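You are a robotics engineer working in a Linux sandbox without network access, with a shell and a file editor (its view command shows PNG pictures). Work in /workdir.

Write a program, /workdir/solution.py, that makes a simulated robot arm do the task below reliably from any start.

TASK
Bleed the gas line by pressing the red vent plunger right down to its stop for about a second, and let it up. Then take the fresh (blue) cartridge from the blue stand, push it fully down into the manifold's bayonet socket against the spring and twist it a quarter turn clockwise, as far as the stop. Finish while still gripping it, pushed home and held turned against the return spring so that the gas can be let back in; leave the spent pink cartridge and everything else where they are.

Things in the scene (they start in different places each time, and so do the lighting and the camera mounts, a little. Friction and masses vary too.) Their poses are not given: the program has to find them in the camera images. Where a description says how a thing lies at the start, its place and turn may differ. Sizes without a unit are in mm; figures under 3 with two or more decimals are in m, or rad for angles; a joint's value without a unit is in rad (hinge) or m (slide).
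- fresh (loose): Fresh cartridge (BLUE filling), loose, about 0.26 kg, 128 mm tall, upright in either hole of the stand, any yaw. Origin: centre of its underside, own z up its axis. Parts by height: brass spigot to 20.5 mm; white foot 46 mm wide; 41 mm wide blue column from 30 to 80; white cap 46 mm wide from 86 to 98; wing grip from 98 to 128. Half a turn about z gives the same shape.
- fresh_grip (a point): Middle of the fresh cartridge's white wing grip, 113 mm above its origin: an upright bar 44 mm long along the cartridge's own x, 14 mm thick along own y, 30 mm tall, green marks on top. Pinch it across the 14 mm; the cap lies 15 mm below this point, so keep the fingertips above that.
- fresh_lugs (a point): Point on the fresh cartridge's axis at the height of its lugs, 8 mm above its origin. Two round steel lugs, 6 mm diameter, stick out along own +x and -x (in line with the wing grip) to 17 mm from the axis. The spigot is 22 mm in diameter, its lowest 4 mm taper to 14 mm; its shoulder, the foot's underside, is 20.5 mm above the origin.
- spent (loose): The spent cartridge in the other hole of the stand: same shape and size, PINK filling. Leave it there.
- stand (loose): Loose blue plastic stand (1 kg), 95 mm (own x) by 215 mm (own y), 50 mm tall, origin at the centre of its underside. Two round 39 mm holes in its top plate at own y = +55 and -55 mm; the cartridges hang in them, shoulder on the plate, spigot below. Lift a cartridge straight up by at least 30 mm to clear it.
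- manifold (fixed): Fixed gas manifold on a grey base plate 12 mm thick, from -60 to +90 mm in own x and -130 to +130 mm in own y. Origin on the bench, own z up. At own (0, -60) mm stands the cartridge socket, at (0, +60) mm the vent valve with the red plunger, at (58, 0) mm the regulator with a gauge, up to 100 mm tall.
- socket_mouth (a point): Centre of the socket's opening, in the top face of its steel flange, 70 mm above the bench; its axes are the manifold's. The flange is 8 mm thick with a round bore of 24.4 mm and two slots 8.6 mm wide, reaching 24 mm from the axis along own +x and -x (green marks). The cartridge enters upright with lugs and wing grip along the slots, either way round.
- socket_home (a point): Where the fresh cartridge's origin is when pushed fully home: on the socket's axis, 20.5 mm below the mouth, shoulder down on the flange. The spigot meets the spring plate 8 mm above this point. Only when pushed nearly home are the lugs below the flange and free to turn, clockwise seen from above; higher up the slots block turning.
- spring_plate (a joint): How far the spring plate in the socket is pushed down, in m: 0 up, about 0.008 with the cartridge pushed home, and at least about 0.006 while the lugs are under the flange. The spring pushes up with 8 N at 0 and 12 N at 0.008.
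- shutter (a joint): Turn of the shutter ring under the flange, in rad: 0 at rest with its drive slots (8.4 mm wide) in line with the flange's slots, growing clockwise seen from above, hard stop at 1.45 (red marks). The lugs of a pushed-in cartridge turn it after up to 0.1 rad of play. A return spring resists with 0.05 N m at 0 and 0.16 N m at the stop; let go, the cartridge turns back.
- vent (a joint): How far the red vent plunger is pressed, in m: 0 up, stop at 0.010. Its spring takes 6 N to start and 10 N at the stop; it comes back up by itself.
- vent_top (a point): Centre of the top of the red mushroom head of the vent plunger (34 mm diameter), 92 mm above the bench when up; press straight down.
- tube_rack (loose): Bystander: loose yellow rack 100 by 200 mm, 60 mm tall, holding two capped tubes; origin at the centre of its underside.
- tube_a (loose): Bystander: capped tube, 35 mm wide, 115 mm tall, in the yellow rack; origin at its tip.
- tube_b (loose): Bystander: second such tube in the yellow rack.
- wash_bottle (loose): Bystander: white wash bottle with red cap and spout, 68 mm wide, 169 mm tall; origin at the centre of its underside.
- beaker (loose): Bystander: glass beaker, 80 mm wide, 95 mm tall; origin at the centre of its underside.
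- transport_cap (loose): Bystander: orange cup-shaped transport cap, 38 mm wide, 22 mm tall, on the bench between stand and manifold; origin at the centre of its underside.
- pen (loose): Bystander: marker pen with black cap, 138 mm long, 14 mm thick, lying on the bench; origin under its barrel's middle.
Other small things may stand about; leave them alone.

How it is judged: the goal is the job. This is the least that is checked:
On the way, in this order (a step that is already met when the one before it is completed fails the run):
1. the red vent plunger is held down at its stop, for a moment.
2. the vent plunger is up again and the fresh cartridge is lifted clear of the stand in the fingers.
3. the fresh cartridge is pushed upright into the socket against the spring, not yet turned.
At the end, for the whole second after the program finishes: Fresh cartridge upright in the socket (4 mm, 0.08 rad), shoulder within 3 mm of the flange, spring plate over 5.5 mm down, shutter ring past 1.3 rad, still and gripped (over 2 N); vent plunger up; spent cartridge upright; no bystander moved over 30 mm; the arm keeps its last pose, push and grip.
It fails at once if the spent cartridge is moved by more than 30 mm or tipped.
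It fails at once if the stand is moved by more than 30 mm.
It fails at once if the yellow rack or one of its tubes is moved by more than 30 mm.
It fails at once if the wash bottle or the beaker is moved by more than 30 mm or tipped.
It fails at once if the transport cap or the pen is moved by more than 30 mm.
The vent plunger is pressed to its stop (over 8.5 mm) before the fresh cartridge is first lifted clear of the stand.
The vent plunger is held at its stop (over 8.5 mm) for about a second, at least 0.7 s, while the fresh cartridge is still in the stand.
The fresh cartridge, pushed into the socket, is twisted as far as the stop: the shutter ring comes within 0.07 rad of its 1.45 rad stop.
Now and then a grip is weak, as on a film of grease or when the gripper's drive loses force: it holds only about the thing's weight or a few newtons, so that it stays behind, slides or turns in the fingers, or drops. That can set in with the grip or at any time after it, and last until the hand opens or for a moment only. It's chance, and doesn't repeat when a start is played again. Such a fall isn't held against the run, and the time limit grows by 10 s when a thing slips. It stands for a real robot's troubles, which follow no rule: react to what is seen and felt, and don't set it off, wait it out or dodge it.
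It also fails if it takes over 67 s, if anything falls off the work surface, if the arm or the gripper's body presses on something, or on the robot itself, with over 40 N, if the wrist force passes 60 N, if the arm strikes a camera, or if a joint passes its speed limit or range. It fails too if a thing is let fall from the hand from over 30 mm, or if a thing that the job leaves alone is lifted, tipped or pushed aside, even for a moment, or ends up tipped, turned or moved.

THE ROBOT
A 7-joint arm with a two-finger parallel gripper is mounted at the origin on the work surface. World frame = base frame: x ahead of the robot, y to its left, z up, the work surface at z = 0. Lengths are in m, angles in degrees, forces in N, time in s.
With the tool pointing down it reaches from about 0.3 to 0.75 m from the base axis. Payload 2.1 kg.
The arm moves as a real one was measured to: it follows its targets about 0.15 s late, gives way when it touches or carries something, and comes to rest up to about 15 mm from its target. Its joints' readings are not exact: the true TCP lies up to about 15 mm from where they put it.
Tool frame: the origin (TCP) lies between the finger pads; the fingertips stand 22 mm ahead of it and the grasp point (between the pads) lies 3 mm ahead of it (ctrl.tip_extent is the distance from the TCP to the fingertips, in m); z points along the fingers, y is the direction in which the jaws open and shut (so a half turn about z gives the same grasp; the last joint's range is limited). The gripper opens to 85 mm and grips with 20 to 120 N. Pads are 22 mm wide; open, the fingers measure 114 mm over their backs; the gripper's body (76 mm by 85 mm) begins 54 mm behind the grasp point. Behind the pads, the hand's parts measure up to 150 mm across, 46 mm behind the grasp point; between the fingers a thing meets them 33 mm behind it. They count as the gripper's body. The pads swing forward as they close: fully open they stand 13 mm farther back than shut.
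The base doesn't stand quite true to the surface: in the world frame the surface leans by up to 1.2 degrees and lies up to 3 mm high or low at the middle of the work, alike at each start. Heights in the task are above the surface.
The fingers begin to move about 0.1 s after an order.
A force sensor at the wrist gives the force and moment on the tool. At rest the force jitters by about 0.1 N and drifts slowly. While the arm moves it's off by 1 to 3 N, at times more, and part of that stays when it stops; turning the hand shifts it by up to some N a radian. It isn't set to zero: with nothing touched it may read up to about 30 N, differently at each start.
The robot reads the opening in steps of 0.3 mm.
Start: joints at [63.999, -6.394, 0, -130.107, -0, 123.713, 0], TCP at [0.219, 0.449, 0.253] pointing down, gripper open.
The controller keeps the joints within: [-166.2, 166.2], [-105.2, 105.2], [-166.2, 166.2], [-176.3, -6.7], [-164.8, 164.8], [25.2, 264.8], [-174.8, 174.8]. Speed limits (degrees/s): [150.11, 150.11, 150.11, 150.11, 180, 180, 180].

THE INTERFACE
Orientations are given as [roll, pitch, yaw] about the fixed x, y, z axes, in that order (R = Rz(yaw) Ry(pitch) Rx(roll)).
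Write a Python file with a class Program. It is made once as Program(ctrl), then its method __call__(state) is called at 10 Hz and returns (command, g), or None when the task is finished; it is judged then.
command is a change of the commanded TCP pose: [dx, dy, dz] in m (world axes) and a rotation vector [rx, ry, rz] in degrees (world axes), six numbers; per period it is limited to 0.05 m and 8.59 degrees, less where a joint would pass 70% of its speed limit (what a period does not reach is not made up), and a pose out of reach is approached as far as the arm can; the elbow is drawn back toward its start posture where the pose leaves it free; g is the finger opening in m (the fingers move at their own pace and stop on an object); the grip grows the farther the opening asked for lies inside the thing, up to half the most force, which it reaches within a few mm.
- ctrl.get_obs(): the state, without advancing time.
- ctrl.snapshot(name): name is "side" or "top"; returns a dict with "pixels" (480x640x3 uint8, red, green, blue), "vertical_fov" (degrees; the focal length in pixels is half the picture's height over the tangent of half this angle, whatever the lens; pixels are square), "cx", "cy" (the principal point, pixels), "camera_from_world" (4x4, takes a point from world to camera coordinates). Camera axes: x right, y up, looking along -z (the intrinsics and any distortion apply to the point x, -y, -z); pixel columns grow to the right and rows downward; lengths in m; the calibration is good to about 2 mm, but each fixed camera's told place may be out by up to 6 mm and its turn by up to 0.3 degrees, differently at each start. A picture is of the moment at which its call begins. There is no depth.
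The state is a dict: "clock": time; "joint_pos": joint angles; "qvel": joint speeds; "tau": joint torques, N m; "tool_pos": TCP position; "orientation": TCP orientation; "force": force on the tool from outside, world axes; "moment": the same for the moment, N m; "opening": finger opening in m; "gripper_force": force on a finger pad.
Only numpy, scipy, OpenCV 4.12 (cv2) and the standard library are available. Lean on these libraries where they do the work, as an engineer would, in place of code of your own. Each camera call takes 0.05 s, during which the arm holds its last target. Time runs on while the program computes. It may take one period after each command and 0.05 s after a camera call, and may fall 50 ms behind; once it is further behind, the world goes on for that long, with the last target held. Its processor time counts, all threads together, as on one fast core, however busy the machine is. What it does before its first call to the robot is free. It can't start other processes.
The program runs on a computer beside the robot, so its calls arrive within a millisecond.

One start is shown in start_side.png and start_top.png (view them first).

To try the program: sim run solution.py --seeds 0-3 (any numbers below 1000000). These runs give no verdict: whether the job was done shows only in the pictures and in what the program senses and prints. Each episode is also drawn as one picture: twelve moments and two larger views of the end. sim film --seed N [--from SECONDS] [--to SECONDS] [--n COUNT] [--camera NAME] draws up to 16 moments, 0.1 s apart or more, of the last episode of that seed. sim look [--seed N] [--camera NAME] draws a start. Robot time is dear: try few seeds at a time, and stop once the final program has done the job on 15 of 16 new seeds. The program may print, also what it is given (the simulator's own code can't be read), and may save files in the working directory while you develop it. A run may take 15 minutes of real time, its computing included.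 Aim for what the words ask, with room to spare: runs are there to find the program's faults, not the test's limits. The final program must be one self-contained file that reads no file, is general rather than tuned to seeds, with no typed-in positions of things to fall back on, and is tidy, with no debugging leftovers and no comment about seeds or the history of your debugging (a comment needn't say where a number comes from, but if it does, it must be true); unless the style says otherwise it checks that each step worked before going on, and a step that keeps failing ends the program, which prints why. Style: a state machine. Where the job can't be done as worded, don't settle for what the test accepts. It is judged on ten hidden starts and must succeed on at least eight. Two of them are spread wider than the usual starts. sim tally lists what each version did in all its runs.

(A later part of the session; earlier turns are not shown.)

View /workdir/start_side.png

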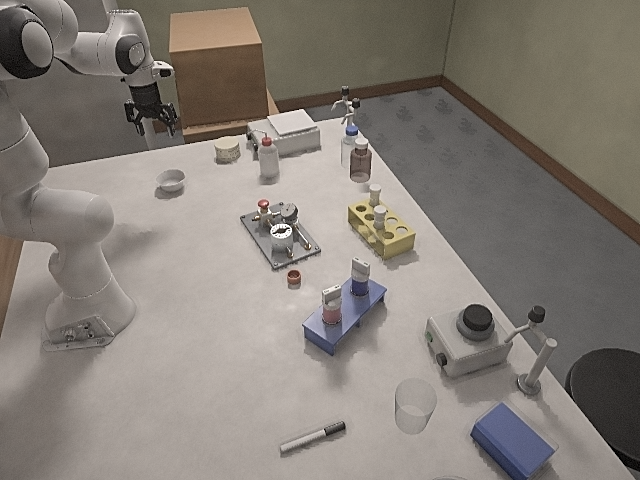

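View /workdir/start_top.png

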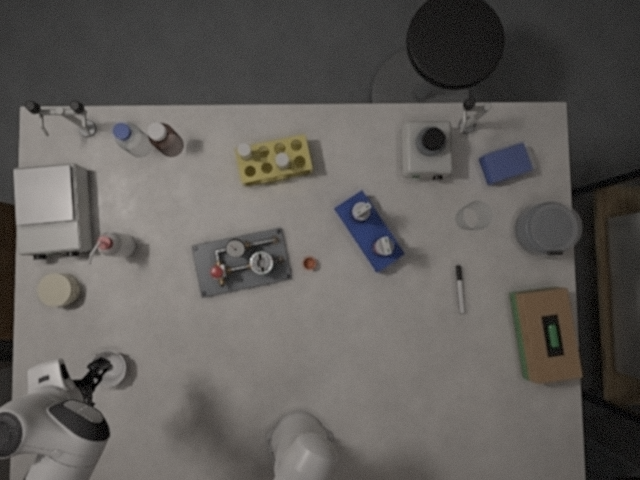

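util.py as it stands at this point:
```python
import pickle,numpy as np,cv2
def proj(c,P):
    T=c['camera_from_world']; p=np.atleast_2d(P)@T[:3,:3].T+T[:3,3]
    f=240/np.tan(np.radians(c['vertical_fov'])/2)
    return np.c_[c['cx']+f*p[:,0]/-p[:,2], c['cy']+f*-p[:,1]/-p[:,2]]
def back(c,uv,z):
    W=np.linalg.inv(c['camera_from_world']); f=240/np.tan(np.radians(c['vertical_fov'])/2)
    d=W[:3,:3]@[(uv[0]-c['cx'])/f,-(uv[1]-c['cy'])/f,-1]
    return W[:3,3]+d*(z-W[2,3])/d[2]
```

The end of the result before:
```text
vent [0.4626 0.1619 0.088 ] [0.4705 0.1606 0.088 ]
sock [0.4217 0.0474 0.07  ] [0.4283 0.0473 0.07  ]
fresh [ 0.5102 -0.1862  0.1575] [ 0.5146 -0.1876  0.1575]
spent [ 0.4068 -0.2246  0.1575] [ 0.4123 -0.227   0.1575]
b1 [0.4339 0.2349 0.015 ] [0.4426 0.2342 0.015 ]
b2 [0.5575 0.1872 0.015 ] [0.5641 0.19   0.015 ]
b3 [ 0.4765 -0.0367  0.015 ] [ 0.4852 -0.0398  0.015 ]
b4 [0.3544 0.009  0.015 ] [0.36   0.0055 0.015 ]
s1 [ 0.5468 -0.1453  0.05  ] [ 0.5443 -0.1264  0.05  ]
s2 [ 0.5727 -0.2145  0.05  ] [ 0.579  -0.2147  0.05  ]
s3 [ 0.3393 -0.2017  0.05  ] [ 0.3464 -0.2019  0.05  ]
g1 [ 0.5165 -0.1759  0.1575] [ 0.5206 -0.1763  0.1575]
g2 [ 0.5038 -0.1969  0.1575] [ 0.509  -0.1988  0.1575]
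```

```bash
cd /workdir; cat > probe2.py <<'E'
import numpy as np, pickle
from scipy.spatial.transform import Rotation as Rot
class Program:
    def __init__(s, ctrl):
        s.c=ctrl; s.log=[]; s.shots=[]; s.gen=s.run(); s.g=0.085
        s.p=np.array([.219,.449,.253]); s.yaw=64.
    def __call__(s, st):
        s.st=st
        try: p,y=next(s.gen)
        except StopIteration:
            pickle.dump((s.log,s.shots),open('data/probe2.pkl','wb')); return None
        cmd=np.r_[p-s.p,0,0,y-s.yaw]; s.p=np.array(p); s.yaw=y
        s.log.append(dict(st,cp=s.p,cy=y,g=s.g))
        return cmd,s.g
    def go(s,p,y,T,hold=0.6):
        p0,y0=s.p.copy(),s.yaw; n=int(T*10)
        for k in range(1,n+1):
            a=k/n; a=a*a*(3-2*a); yield p0+a*(np.array(p)-p0),y0+a*(y-y0)
        for k in range(int(hold*10)): yield s.p,s.yaw
    def shot(s,tag):
        s.shots.append(dict(tag=tag,st=s.c.get_obs(),side=s.c.snapshot('side'),top=s.c.snapshot('top')))
    def run(s):
        s.shot('start')
        yield from s.go([.42,.2,.27],80,2,0)
        P=[.42,.16,.2]
        yield from s.go(P,80,1); s.shot('open80')
        for y in (35,-10,-55):
            yield from s.go(P,y,1.0,.4); s.shot('open%d'%y)
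        s.g=0.0
        yield from s.go(P,-55,1.0,0); s.shot('shut-55')
        for y in (-10,35,80):
            yield from s.go(P,y,1.0,.4); s.shot('shut%d'%y)
        # slow ramps
        yield from s.go([.466,.161,.15],80,1.2,1); s.shot('overvent')
        for d in ([.001,0,0],[-.001,0,0],[0,.001,0],[0,-.001,0]):
            for k in range(10): yield s.p+d,80
            for k in range(3): yield s.p,80
        s.shot('overvent2')
        f0=s.st['force'][2]
        while s.st['force'][2]-f0<18 and s.p[2]>.05: yield s.p-[0,0,.0015],80
        for k in range(8): yield s.p,80
        s.shot('pressed')
        yield from s.go([.466,.161,.26],80,1.5,0)
        s.g=.04
        yield from s.go([.512,-.187,.26],80,2,0)
        yield from s.go([.512,-.187,.205],80,1); s.shot('overfresh')
        yield from s.go([.512,-.187,.205],58,.6); s.shot('overfresh2')
E
sim run probe2.py --seeds 0; python3 - <<'E'
from util import *
import matplotlib; matplotlib.use('Agg'); import matplotlib.pyplot as plt
E
```

```text
seed 0: ran (34.0 s)
  peaks (forces smoothed over 0.04 s; joint_speed as a share of its limit): {'wrist_N': 21.85, 'joint_speed': 0.36}
seed 0 drawn, picture: /workdir/pics/film_3_0.png
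1 run
Traceback (most recent call last):
  File "<stdin>", line 2, in <module>
ModuleNotFoundError: No module named 'matplotlib'
```

```bash
cd /workdir; python3 - <<'E'
from util import *
log,shots=pickle.load(open('data/probe2.pkl','rb'))
np.set_printoptions(precision=1,suppress=True,linewidth=200)
f0=log[0]['force']
for i,l in enumerate(log):
    if i%3==0 or 225<i<280: print('%.1f'%l['clock'],(l['cp']*1e3),(l['tool_pos']-l['cp'])*1e3,'%.0f'%l['cy'],l['orientation'],l['force']-f0,'%.1f %.1f'%(l['opening']*1e3,l['gripper_force']))
cr=[]
for s in shots[1:]:
    u,v=proj(s['side'],s['st']['tool_pos'])[0].astype(int)
    c=cv2.resize(s['side']['pixels'][v-70:v+40,u-50:u+50],None,fx=4,fy=4,interpolation=cv2.INTER_CUBIC)
    q=(proj(s['side'],s['st']['tool_pos'])[0]-[u-50,v-70]+.5)*4-.5
    cv2.circle(c,tuple(q.astype(int)),3,(255,0,0),-1);cv2.putText(c,s['tag'],(5,430),0,.7,(0,0,255),2); cr.append(c)
while len(cr)%5: cr.append(cr[0]*0)
cv2.imwrite('pics/g.png',np.vstack([np.hstack(cr[i:i+5]) for i in range(0,len(cr),5)])[...,::-1])
cv2.imwrite('pics/t.png',np.vstack([np.hstack([shots[i]['top']['pixels'] for i in r]) for r in ((1,3,9),(11,12,13))])[...,::-1])
E
```

View /workdir/pics/g.png

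View /workdir/pics/t.png

View /workdir/pics/film_3_0.png

```text
0.0 [220.5 447.2 253.1] [-1.3  2.1 -2.1] 64 [180.    0.3  64. ] [0. 0. 0.] 85.4 0.0
0.4 [239.9 423.1 254.8] [-19.1  25.3  -3.8] 66 [-180.     0.3   63.8] [-1.3  0.5  0.4] 85.1 0.0
0.7 [275.6 378.8 257.8] [-26.8  46.   -8.5] 69 [-179.7    0.5   64.8] [-1.1  0.5 -0.2] 85.1 0.0
1.0 [319.5 324.5 261.5] [-30.5  52.7  -7.6] 72 [-179.7    0.2   67.4] [-0.3  0.6 -0.7] 85.1 0.0
1.3 [363.4 270.2 265.2] [-28.6  50.3  -7.2] 75 [-179.8   -0.3   70.8] [-1.6  0.  -0.2] 85.1 0.0
1.6 [399.1 225.9 268.2] [-22.   39.9  -6.8] 78 [180.   -0.7  74.2] [-0.2  1.   0.4] 85.1 0.0
1.9 [418.5 201.8 269.9] [-12.6  21.   -7. ] 80 [179.9  -1.   77.1] [ 0.  -0.4 -0. ] 85.1 0.0
2.2 [420.  195.8 262.7] [-0.3  7.8  4. ] 80 [179.5  -1.3  78.7] [-0.9 -0.1  0.3] 85.1 0.0
2.5 [420. 180. 235.] [ 0.3 16.4 23.8] 80 [180.   -0.4  79.1] [-0.8  0.6  0.4] 85.1 0.0
2.8 [420.  164.2 207.3] [-2.4 11.4 21.3] 80 [-178.8    0.9   79.1] [ 0.1  0.1 -0.8] 85.1 0.0
3.1 [420. 160. 200.] [-2.4  0.6  2.7] 80 [-179.     1.1   79.2] [-0.2  0.5 -0.1] 85.1 0.0
3.4 [420. 160. 200.] [-1.7 -1.4 -1.3] 80 [-179.3    1.2   79.4] [-0.8  0.1  0.2] 85.1 0.0
3.7 [420. 160. 200.] [-1.4 -1.8 -0.8] 79 [-179.4    1.3   79.5] [-0.8  0.2 -0.1] 85.1 0.0
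4.1 [420. 160. 200.] [-1.3 -2.  -0.4] 64 [-179.3    1.1   78.3] [-0.5 -0.1 -0.1] 85.1 0.0
4.4 [420. 160. 200.] [-1.5 -1.7  0. ] 45 [-179.6    1.2   64.5] [-0.8  0.5 -0. ] 85.1 0.0
4.7 [420. 160. 200.] [-1.4 -1.8  0.1] 35 [179.9   1.3  46.2] [ 0.3 -0.8  0.2] 85.1 0.0
5.0 [420. 160. 200.] [-1.3 -2.   0.1] 35 [179.8   1.2  37.4] [ 0.8 -0.4 -0.1] 85.1 0.0
5.4 [420. 160. 200.] [-1.2 -2.1  0.1] 30 [179.8   1.2  36.5] [ 0.6 -0.2 -0.3] 85.1 0.0
5.7 [420. 160. 200.] [-1.2 -2.   0.1] 12 [179.7   1.2  30.4] [ 1.  -0.7  0.2] 85.1 0.0
6.0 [420. 160. 200.] [-1.2 -1.8  0.1] -5 [179.3   1.   13.2] [ 2.1 -0.4  0.5] 85.1 0.0
6.3 [420. 160. 200.] [-1.2 -1.9  0.1] -10 [179.    0.7  -3.4] [ 0.9 -2.1  0. ] 85.1 0.0
6.6 [420. 160. 200.] [-1.1 -2.2  0.1] -10 [179.    0.7  -8.1] [ 1.5 -1.8 -0.1] 85.1 0.0
7.0 [420. 160. 200.] [-1.1 -2.2  0.1] -20 [179.    0.7  -9. ] [ 1.4 -1.5 -0.1] 85.1 0.0
7.3 [420. 160. 200.] [-1.1 -2.1  0.1] -39 [178.8   0.4 -19.6] [ 1.5 -2.2 -0.4] 85.1 0.0
7.6 [420. 160. 200.] [-1.2 -2.   0. ] -54 [178.7  -0.  -38.1] [ 1.5 -2.5 -0.5] 85.1 0.0
7.9 [420. 160. 200.] [-1.2 -2.2 -0.1] -55 [178.7  -0.3 -51.2] [ 1.2 -2.6  0.2] 85.1 0.0
8.2 [420. 160. 200.] [-1.2 -2.2 -0.1] -55 [178.7  -0.3 -53.3] [ 1.2 -3.2 -0. ] 85.1 0.0
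8.6 [420. 160. 200.] [-1.2 -2.2 -0.2] -55 [178.7  -0.3 -53.4] [ 1.2 -3.2  0.1] 58.6 0.0
8.9 [420. 160. 200.] [-1.2 -2.2 -0.2] -55 [178.7  -0.3 -53.4] [ 1.1 -3.2 -0.1] 11.9 0.0
9.2 [420. 160. 200.] [-1.2 -2.2 -0.2] -55 [178.7  -0.3 -53.4] [ 1.1 -3.3  0. ] 0.0 0.0
9.6 [420. 160. 200.] [-1.2 -2.2 -0.2] -45 [178.7  -0.3 -53.5] [ 1.1 -3.3  0.1] 0.0 0.0
9.9 [420. 160. 200.] [-1.5 -1.5 -0.1] -26 [178.8  -0.  -44.5] [ 0.7 -2.6 -0.3] 0.0 0.0
10.2 [420. 160. 200.] [-1.6 -1.3 -0.1] -11 [179.    0.6 -26.2] [ 1.2 -1.8 -0.7] 0.0 0.0
10.5 [420. 160. 200.] [-1.8 -0.6 -0.1] -10 [179.3   0.9 -13.1] [ 1.7 -2.   0.3] 0.0 0.0
10.8 [420. 160. 200.] [-1.9 -0.2 -0. ] -9 [179.4   0.9 -11.1] [ 1.5 -2.  -0. ] 0.0 0.0
11.2 [420. 160. 200.] [-1.9 -0.1 -0. ] 6 [179.4   0.9  -8.4] [ 1.1 -1.3 -0.5] 0.0 0.0
11.5 [420. 160. 200.] [-1.9 -0.  -0.1] 25 [179.9   1.1   6. ] [ 1.5 -1.5 -1.5] 0.0 0.0
11.8 [420. 160. 200.] [-2.1  0.4 -0.1] 35 [-179.6    1.1   24.3] [ 1.  -0.7  0.2] 0.0 0.0
12.1 [420. 160. 200.] [-2.2  0.8 -0.1] 35 [-179.4    1.    33. ] [ 0.9 -0.5 -0.3] 0.0 0.0
12.5 [420. 160. 200.] [-2.2  0.7 -0.2] 40 [-179.4    1.    33.9] [ 0.9 -0.2  0. ] 0.0 0.0
12.8 [420. 160. 200.] [-2.2  0.7 -0.1] 58 [-179.3    0.9   40.1] [ 0.5 -0.1 -0.1] 0.0 0.0
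13.1 [420. 160. 200.] [-2.3  0.7 -0.2] 75 [-179.     0.6   57.3] [ 0.5  0.6 -0.4] 0.0 0.0
13.4 [420. 160. 200.] [-2.3  0.8 -0.3] 80 [-178.8    0.3   73.8] [-0.3  0.2 -0.1] 0.0 0.0
13.7 [420. 160. 200.] [-2.3  0.9 -0.3] 80 [-178.8    0.2   78.5] [-0.5 -0.1 -0.1] 0.0 0.0
14.1 [427.2 160.2 192.2] [-9.6  0.7  7.3] 80 [-178.8    0.2   78.9] [-0.8  0.2  0.5] 0.0 0.0
14.4 [443.  160.5 175. ] [-20.5   1.1  15. ] 80 [-179.1    0.1   79. ] [-0.4 -0.5  0.2] 0.0 0.0
14.7 [458.8 160.8 157.8] [-21.2  -1.   13.8] 80 [-179.5    0.3   79.2] [-0.7  0.1 -0.2] 0.0 0.0
15.0 [466. 161. 150.] [-12.1  -1.7   4.4] 80 [-179.5    0.7   79.3] [-0.9 -0.1 -0.4] 0.0 0.0
15.3 [466. 161. 150.] [-4.9 -1.9 -2.6] 80 [-179.5    0.9   79.3] [-0.6 -0.  -0.2] 0.0 0.0
15.6 [466. 161. 150.] [-4.5 -1.5 -2.2] 80 [-179.5    0.8   79.4] [-0.8 -0.2  0. ] 0.0 0.0
15.9 [466. 161. 150.] [-4.4 -1.5 -2.2] 80 [-179.5    0.8   79.4] [-0.7  0.  -0.1] 0.0 0.0
16.3 [468. 161. 150.] [-6.5 -1.5 -2.2] 80 [-179.5    0.8   79.4] [-0.7 -0.  -0.2] 0.0 0.0
16.6 [471. 161. 150.] [-7.6 -1.7 -1.1] 80 [-179.6    0.7   79.3] [-0.8  0.1  0.1] 0.0 0.0
16.9 [474. 161. 150.] [-7.6 -1.8 -1.1] 80 [-179.7    0.7   79.3] [-0.3  0.1  0. ] 0.0 0.0
17.2 [476. 161. 150.] [-6.2 -1.7 -1.2] 80 [-179.8    0.7   79.3] [-0.6 -0.1 -0.1] 0.0 0.0
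17.5 [475. 161. 150.] [-3.2 -1.5 -1.6] 80 [-179.8    0.7   79.3] [-0.9 -0.2 -0.2] 0.0 0.0
17.8 [472. 161. 150.] [-0.4 -1.  -1.6] 80 [-179.8    0.7   79.4] [-0.8  0.1 -0. ] 0.0 0.0
18.1 [469. 161. 150.] [ 2.2 -0.1 -1.6] 80 [-179.8    0.6   79.5] [-0.6 -0.   0. ] 0.0 0.0
18.4 [466. 161. 150.] [ 3.9  0.4 -2.5] 80 [-179.7    0.7   79.6] [-0.5  0.   0.1] 0.0 0.0
18.7 [466. 161. 150.] [ 2.   0.6 -3.9] 80 [-179.5    0.8   79.7] [-0.5  0.1 -0.1] 0.0 0.0
19.0 [466. 164. 150.] [ 1.9 -2.1 -3.9] 80 [-179.5    0.8   79.7] [-0.7 -0.4 -0.1] 0.0 0.0
19.3 [466. 167. 150.] [ 0.9 -2.4 -4. ] 80 [-179.5    0.8   80.1] [-1.   0.1 -0. ] 0.0 0.0
19.6 [466. 170. 150.] [ 0.1 -3.1 -4. ] 80 [-179.5    0.8   80.3] [-0.3  0.3 -0.1] 0.0 0.0
19.9 [466. 171. 150.] [-0.8 -1.7 -4. ] 80 [-179.5    0.7   80.6] [-1. -0.  0.] 0.0 0.0
20.2 [466. 169. 150.] [-0.9  0.8 -4. ] 80 [-179.5    0.7   80.7] [-0.5  0.   0.2] 0.0 0.0
20.5 [466. 166. 150.] [-0.4  2.3 -4. ] 80 [-179.5    0.7   80.5] [-0.6 -0.  -0.1] 0.0 0.0
20.8 [466. 163. 150.] [ 0.5  2.9 -4. ] 80 [-179.5    0.7   80.2] [-0.7  0.1  0.1] 0.0 0.0
21.1 [466. 161. 150.] [ 1.3  2.5 -4. ] 80 [-179.5    0.7   79.9] [-0.5  0.3  0.2] 0.0 0.0
21.4 [466.  161.  148.5] [ 1.8  1.1 -2.5] 80 [-179.5    0.7   79.7] [-0.7  0.6  0.2] 0.0 0.0
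21.8 [466. 161. 144.] [0.6 0.7 1.1] 80 [-179.4    0.8   79.7] [-0.4  0.5  0.1] 0.0 0.0
22.1 [466.  161.  139.5] [-2.  -0.2  3.2] 80 [-179.1    1.    79.7] [-0.6  0.1  0.4] 0.0 0.0
22.4 [466. 161. 135.] [-2.4 -0.3  3.4] 80 [-179.1    1.    79.7] [-0.8  0.5  0.1] 0.0 0.0
22.7 [466.  161.  130.5] [-2.3 -0.4  3.2] 80 [-179.1    1.    79.7] [-0.6  0.3  0.1] 0.0 0.0
23.0 [466. 161. 126.] [-2.3 -0.4  3.3] 80 [-179.1    1.    79.7] [-0.9 -0.1  0.3] 0.0 0.0
23.3 [466.  161.  121.5] [-2.2 -0.5  3.2] 80 [-179.1    1.    79.7] [-0.6  0.3  0.4] 0.0 0.0
23.6 [466. 161. 117.] [-2.1 -0.5  3.7] 80 [-179.1    1.    79.7] [-2.6 -0.6  5.2] -0.0 2.8
23.7 [466.  161.  115.5] [-2.1 -0.5  5.2] 80 [-179.1    1.    79.7] [-3.  -0.7  6. ] -0.0 2.8
23.8 [466. 161. 114.] [-2.1 -0.5  6.6] 80 [-179.1    1.    79.7] [-2.3 -0.5  5.8] -0.0 2.8
23.9 [466.  161.  112.5] [-2.2 -0.6  8. ] 80 [-179.2    0.9   79.7] [-2.  -0.2  5.8] -0.0 2.9
24.0 [466. 161. 111.] [-2.2 -0.6  8.9] 80 [-179.2    0.9   79.7] [-2.3 -0.   6. ] -0.0 3.0
24.1 [466.  161.  109.5] [-2.3 -0.5  9.4] 80 [-179.3    0.9   79.7] [-2.1  0.2  6.4] -0.0 3.2
24.2 [466. 161. 108.] [-2.3 -0.5  9.6] 80 [-179.3    0.9   79.7] [-2.2  0.   7.1] -0.0 3.4
24.3 [466.  161.  106.5] [-2.3 -0.5  9.9] 80 [-179.3    0.9   79.7] [-2.2 -0.1  7.4] -0.0 3.7
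24.4 [466. 161. 105.] [-2.3 -0.5 10.3] 80 [-179.3    0.9   79.7] [-2.6 -0.1  8. ] -0.0 3.9
24.5 [466.  161.  103.5] [-2.3 -0.5 10.7] 80 [-179.3    0.9   79.8] [-2.9 -0.2  8.3] -0.0 4.1
24.6 [466. 161. 102.] [-2.3 -0.4 11.2] 80 [-179.3    0.9   79.8] [-2.7  0.2  9.1] -0.0 4.3
24.7 [466.  161.  100.5] [-2.4 -0.4 11.6] 80 [-179.3    0.9   79.8] [-3.2  0.1  9.2] -0.0 4.5
24.8 [466. 161.  99.] [-2.4 -0.4 12. ] 80 [-179.3    0.8   79.8] [-3.3  0.3  9.8] -0.0 4.8
24.9 [466.  161.   97.5] [-2.3 -0.4 13. ] 80 [-179.4    0.8   79.8] [-5.3 -1.  15.1] -0.0 7.5
25.0 [466. 161.  96.] [-2.3 -0.4 14.5] 80 [-179.4    0.8   79.8] [-5.2 -0.9 15.5] -0.0 7.7
25.1 [466.  161.   94.5] [-2.4 -0.4 15.9] 80 [-179.4    0.8   79.8] [-5.  -0.9 16. ] -0.0 7.9
25.2 [466. 161.  93.] [-2.4 -0.4 17.4] 80 [-179.4    0.8   79.8] [-5.2 -0.9 17.8] -0.0 8.8
25.3 [466. 161.  93.] [-2.4 -0.4 17.4] 80 [-179.4    0.8   79.8] [-5.7 -1.1 19.5] -0.0 9.7
25.4 [466. 161.  93.] [-2.4 -0.4 17.3] 80 [-179.4    0.8   79.8] [-6.2 -1.3 21.2] -0.0 10.5
25.5 [466. 161.  93.] [-2.4 -0.4 17.3] 80 [-179.4    0.8   79.8] [-6.2 -1.1 21.1] -0.0 10.5
25.6 [466. 161.  93.] [-2.4 -0.4 17.3] 80 [-179.4    0.8   79.8] [-6.2 -1.3 21.2] -0.0 10.5
25.7 [466. 161.  93.] [-2.4 -0.4 17.3] 80 [-179.4    0.8   79.8] [-6.2 -1.3 21.3] -0.0 10.5
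25.8 [466. 161.  93.] [-2.4 -0.4 17.3] 80 [-179.4    0.8   79.8] [-6.3 -1.3 21.1] -0.0 10.5
25.9 [466. 161.  93.] [-2.4 -0.4 17.3] 80 [-179.4    0.8   79.8] [-6.2 -1.1 21.3] -0.0 10.5
26.0 [466. 161.  93.] [-2.4 -0.4 17.3] 80 [-179.4    0.8   79.8] [-6.1 -1.2 21.2] -0.0 10.5
26.1 [466.  161.   95.1] [-2.4 -0.4 15.2] 80 [-179.4    0.8   79.8] [-6.2 -1.3 21.3] -0.0 10.5
26.3 [466.  161.  101.1] [-2.4 -0.4  9.2] 80 [-179.4    0.8   79.8] [-6.1 -1.2 21.1] -0.0 10.5
26.4 [466.  161.  110.4] [-2.4 -0.4 -0. ] 80 [-179.4    0.8   79.8] [-6.1 -1.3 20.9] -0.0 10.4
26.5 [466.  161.  122.3] [ -2.3  -0.4 -11.8] 80 [-179.4    0.8   79.8] [-5.3 -1.  14.2] -0.0 7.0
26.6 [466.  161.  136.3] [ -2.1  -0.3 -25.3] 80 [-179.4    0.8   79.8] [-5.8 -1.3  9.3] -0.0 4.7
26.7 [466.  161.  151.8] [ -1.9  -0.2 -37.6] 80 [-179.6    0.7   79.8] [-7.9 -1.8  6.9] -0.0 4.0
26.8 [466.  161.  168.2] [ -0.8   0.  -45.2] 80 [-179.9    0.5   79.7] [-2.4 -0.4 -0.7] -0.0 0.0
26.9 [466.  161.  184.8] [  4.3   1.8 -48.4] 80 [179.2  -0.   79.7] [-1.1  0.4 -1. ] 0.0 0.0
27.0 [466.  161.  201.2] [  6.8   2.6 -49. ] 80 [178.9  -0.2  79.7] [-1.5 -0.4  0.1] 0.0 0.0
27.1 [466.  161.  216.7] [  7.5   2.8 -47.1] 80 [178.9  -0.2  79.7] [ 0.7  0.3 -0.4] 0.0 0.0
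27.2 [466.  161.  230.7] [  7.3   2.7 -43.3] 80 [178.8  -0.3  79.7] [-1.6 -0.3  0.3] 0.0 0.0
27.3 [466.  161.  242.6] [  6.6   2.5 -38.2] 80 [178.8  -0.3  79.7] [-0.1 -0.2 -1.1] 0.0 0.0
27.4 [466.  161.  251.9] [  5.9   2.3 -32.1] 80 [178.8  -0.3  79.6] [-0.8  0.1  0.5] 0.0 0.0
27.5 [466.  161.  257.9] [  5.4   2.1 -25. ] 80 [178.8  -0.3  79.6] [-0.5  0.9  1.2] 0.0 0.0
27.6 [466. 161. 260.] [  5.    1.9 -16.6] 80 [178.8  -0.3  79.6] [-0.8  0.5  0.7] 0.0 0.0
27.7 [466.3 158.5 260. ] [ 4.4  4.4 -9.1] 80 [178.8  -0.3  79.6] [-0.7  0.2  0.2] 0.0 0.0
27.8 [467.3 151.3 260. ] [ 3.2 11.5 -5.3] 80 [178.9  -0.3  79.6] [-0.6  0.5  0.5] 0.0 0.0
27.9 [468.8 139.9 260. ] [ 1.5 22.  -4.8] 80 [179.   -0.2  79.5] [-0.5  0.4 -0.4] 13.2 0.0
28.0 [470.8 124.8 260. ] [ 0.2 33.2 -5. ] 80 [179.1  -0.1  79.4] [-0.7  1.1  0.4] 28.1 0.0
28.1 [473.2 106.6 260. ] [-0.  42.8 -5.2] 80 [179.2  -0.1  79.2] [-0.4  1.1  0.3] 40.0 0.0
28.2 [475.9  85.8 260. ] [ 0.6 49.8 -5.4] 80 [179.4  -0.1  79.1] [-1.4  1.1 -0.3] 40.0 0.0
28.3 [479.  63. 260.] [ 1.4 54.9 -5.3] 80 [179.6  -0.1  79. ] [-1.1  1.4  0.4] 40.0 0.0
28.4 [482.2  38.5 260. ] [ 1.5 58.9 -5.1] 80 [179.7  -0.2  78.8] [-1.2  0.3  0.9] 40.0 0.0
28.5 [485.6  13.  260. ] [ 1. 62. -5.] 80 [179.8  -0.4  78.7] [-1.9  0.  -0. ] 40.0 0.0
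28.6 [489. -13. 260.] [ 0.2 63.5 -4.7] 80 [179.8  -0.5  78.6] [-0.4  0.1 -1.4] 40.0 0.0
28.7 [492.4 -39.  260. ] [-1.3 63.7 -4.8] 80 [179.8  -0.5  78.6] [-0.1  0.4  1.1] 40.0 0.0
28.8 [495.8 -64.5 260. ] [-4.1 62.8 -5.1] 80 [179.8  -0.5  78.6] [-0.4 -0.5  0.8] 40.0 0.0
28.9 [499. -89. 260.] [-7.5 61.2 -4.7] 80 [179.7  -0.6  78.6] [-0.7 -0.1 -0.3] 40.0 0.0
29.0 [ 502.1 -111.8  260. ] [-9.9 58.8 -2.9] 80 [179.5  -0.7  78.6] [0.4 0.1 1.5] 40.0 0.0
29.1 [ 504.8 -132.6  260. ] [-10.6  54.9  -1.3] 80 [179.2  -0.7  78.6] [0.4 0.9 0.8] 40.0 0.0
29.4 [ 510.7 -177.3  260. ] [-7.8 33.6 -2.2] 80 [178.8   0.1  78.9] [-1.5 -0.5  0.8] 40.0 0.0
29.7 [ 512.  -187.   258.5] [-2.   3.2 -2. ] 80 [178.8   0.9  79.2] [-0.1 -0.4 -0.9] 40.0 0.0
30.0 [ 512.  -187.   240.6] [-0.2 -1.6 13. ] 80 [179.2   0.9  79.4] [-0.6  0.4 -0.1] 40.0 0.0
30.3 [ 512.  -187.   216.9] [-3.5 -0.5 19.1] 80 [-178.9    0.8   79.4] [ 0.1  0.1 -0. ] 40.0 0.0
30.6 [ 512. -187.  205.] [-4.  -0.4  6.7] 80 [-178.3    0.8   79.4] [-0.5 -0.1 -0.1] 40.0 0.0
30.9 [ 512. -187.  205.] [-3.3 -0.7 -1.9] 80 [-178.4    0.8   79.4] [-0.6  0.1  0.6] 40.0 0.0
31.2 [ 512. -187.  205.] [-3.  -0.5 -2. ] 80 [-178.5    0.7   79.4] [-0.6  0.1  0.3] 40.0 0.0
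31.6 [ 512. -187.  205.] [-3.  -0.7 -2.1] 69 [-178.5    0.6   79.3] [-0.6  0.1  0.2] 40.0 0.0
31.9 [ 512. -187.  205.] [-3.1 -1.  -2.2] 58 [-178.6    0.7   69.5] [-0.4  0.1 -0.3] 40.0 0.0
32.2 [ 512. -187.  205.] [-2.7 -0.6 -2.2] 58 [-178.8    0.8   60.4] [0.  0.1 0. ] 40.0 0.0
32.5 [ 512. -187.  205.] [-2.8 -0.9 -2.2] 58 [-178.8    0.8   59.5] [-0.   0.5  0.2] 40.0 0.0
```

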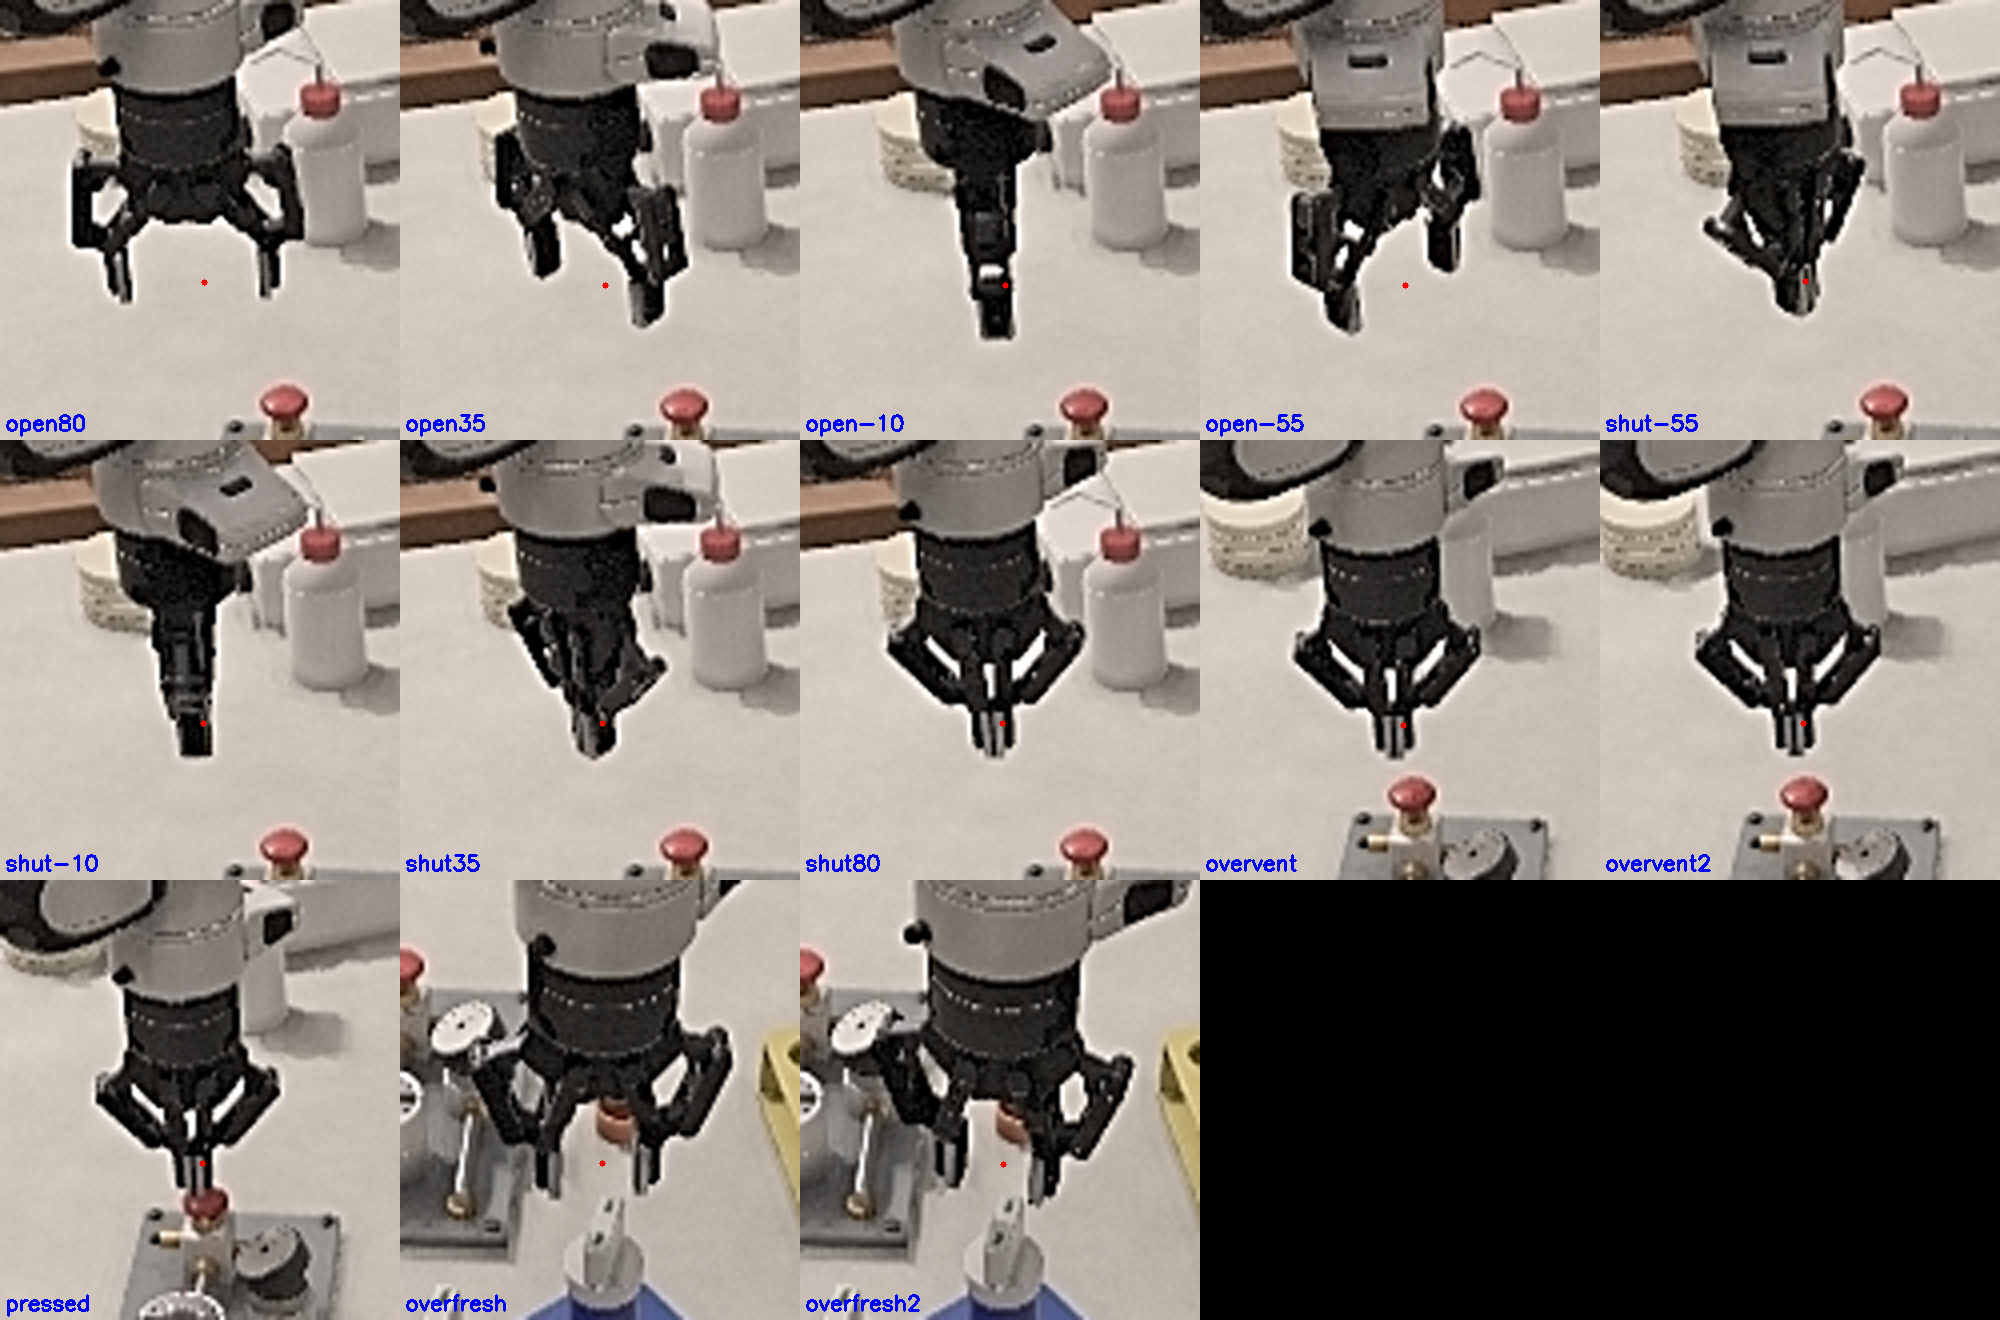

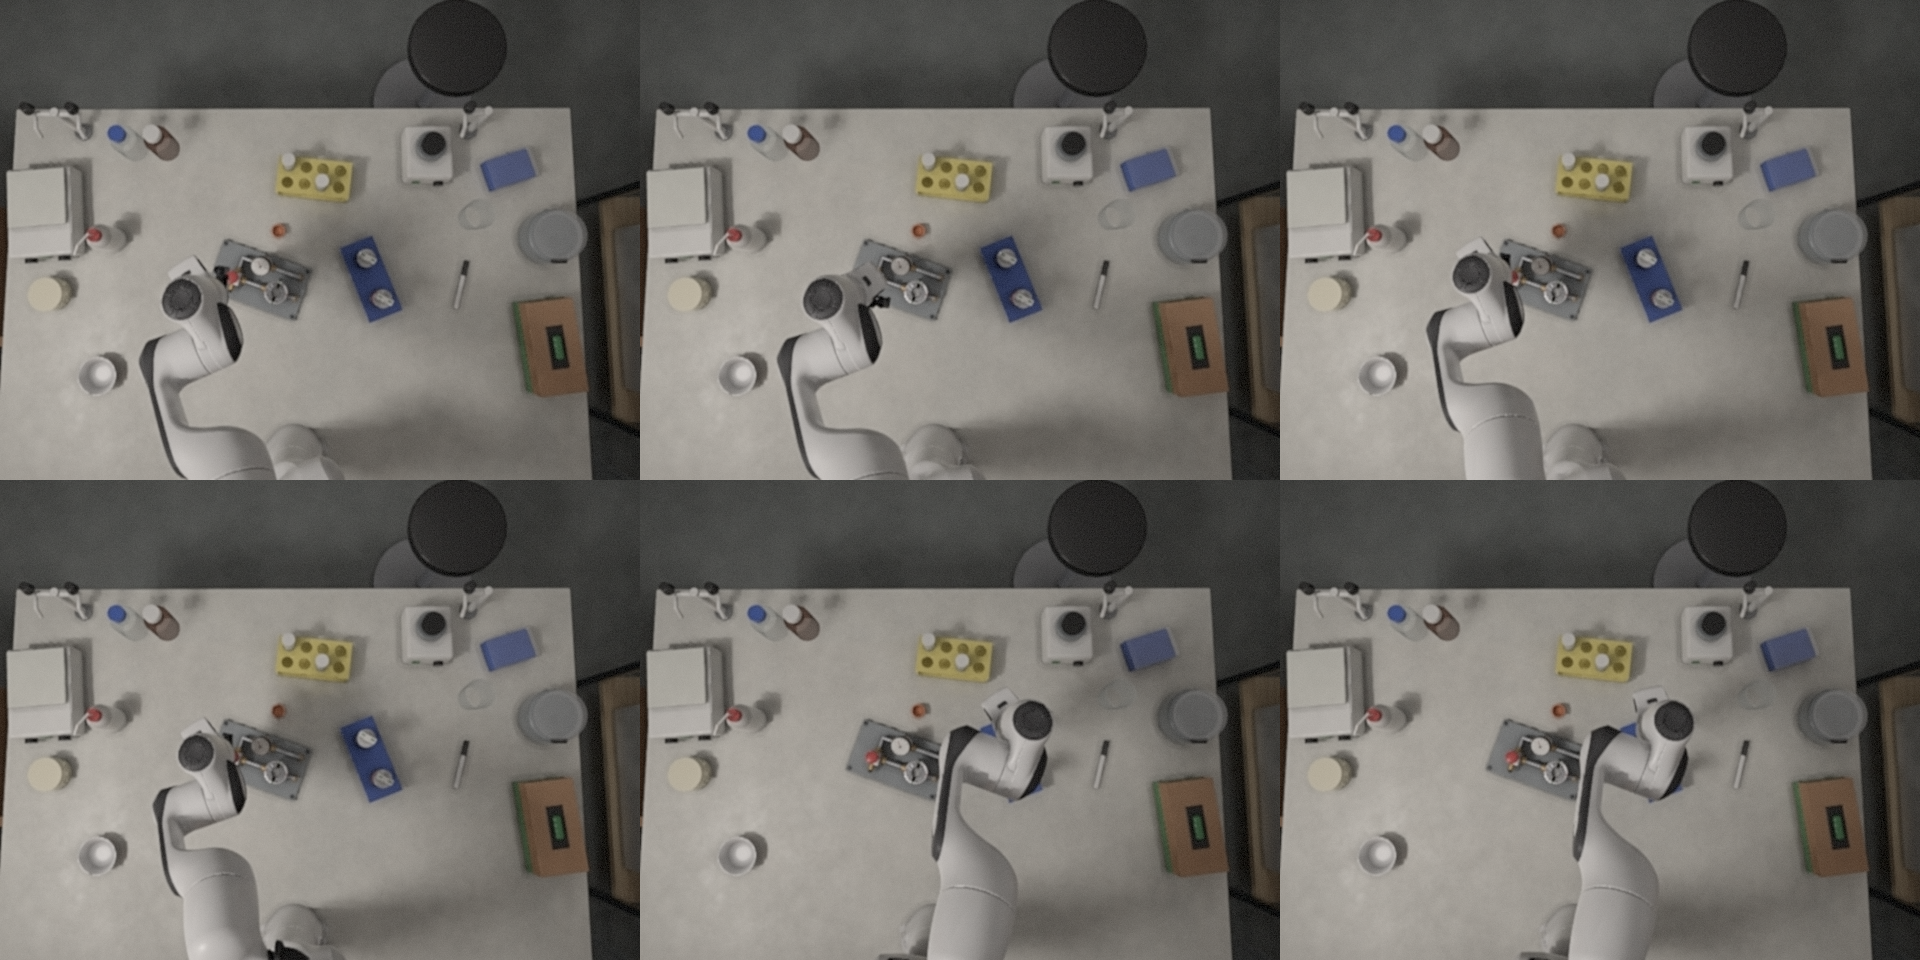

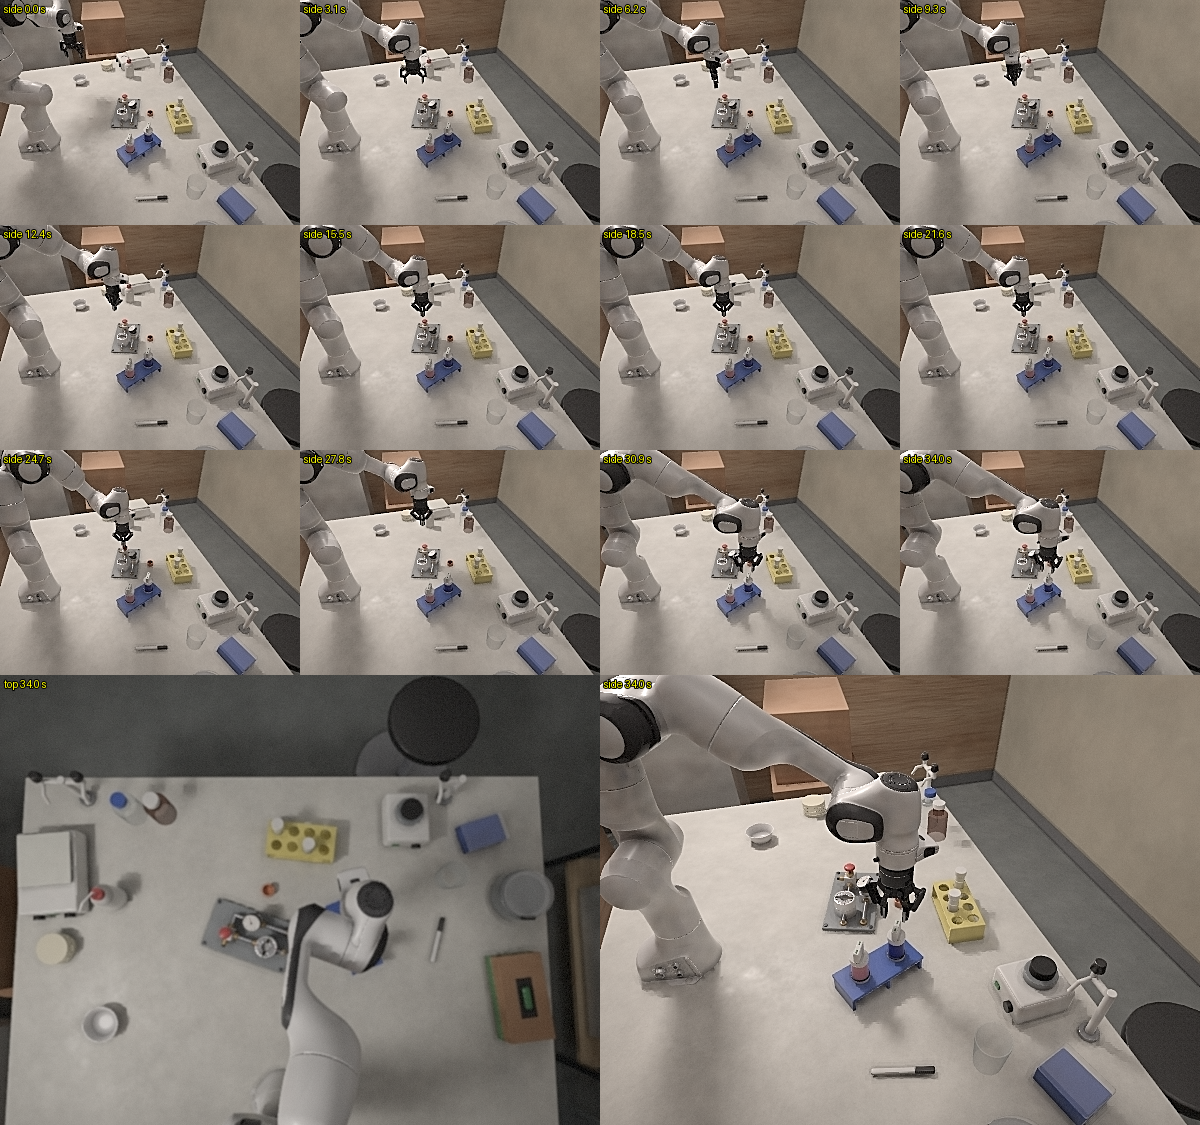

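```bash
cd /workdir; python3 - <<'E'
import cv2,numpy as np
def c(s,x,y,w,h,k): 
    im=cv2.imread(f'looks/{s}_side.png'); return cv2.resize(im[y-h//2:y+h//2,x-w//2:x+w//2],None,fx=k,fy=k,interpolation=cv2.INTER_CUBIC)
a=np.hstack([c(9,150+152,120+252,110,120,6),c(7,150+175,120+232,110,120,6),c(16,150+220,120+220,110,120,6)])
b=np.hstack([c(11,150+198,120+205,82,90,8),c(15,150+188,120+212,82,90,8),c(4,150+225,120+222,82,90,8)])
b=np.pad(b,((0,0),(0,a.shape[1]-b.shape[1]),(0,0)))
cv2.imwrite('pics/z.png',np.vstack([a,b]))
E
```

View /workdir/pics/z.png

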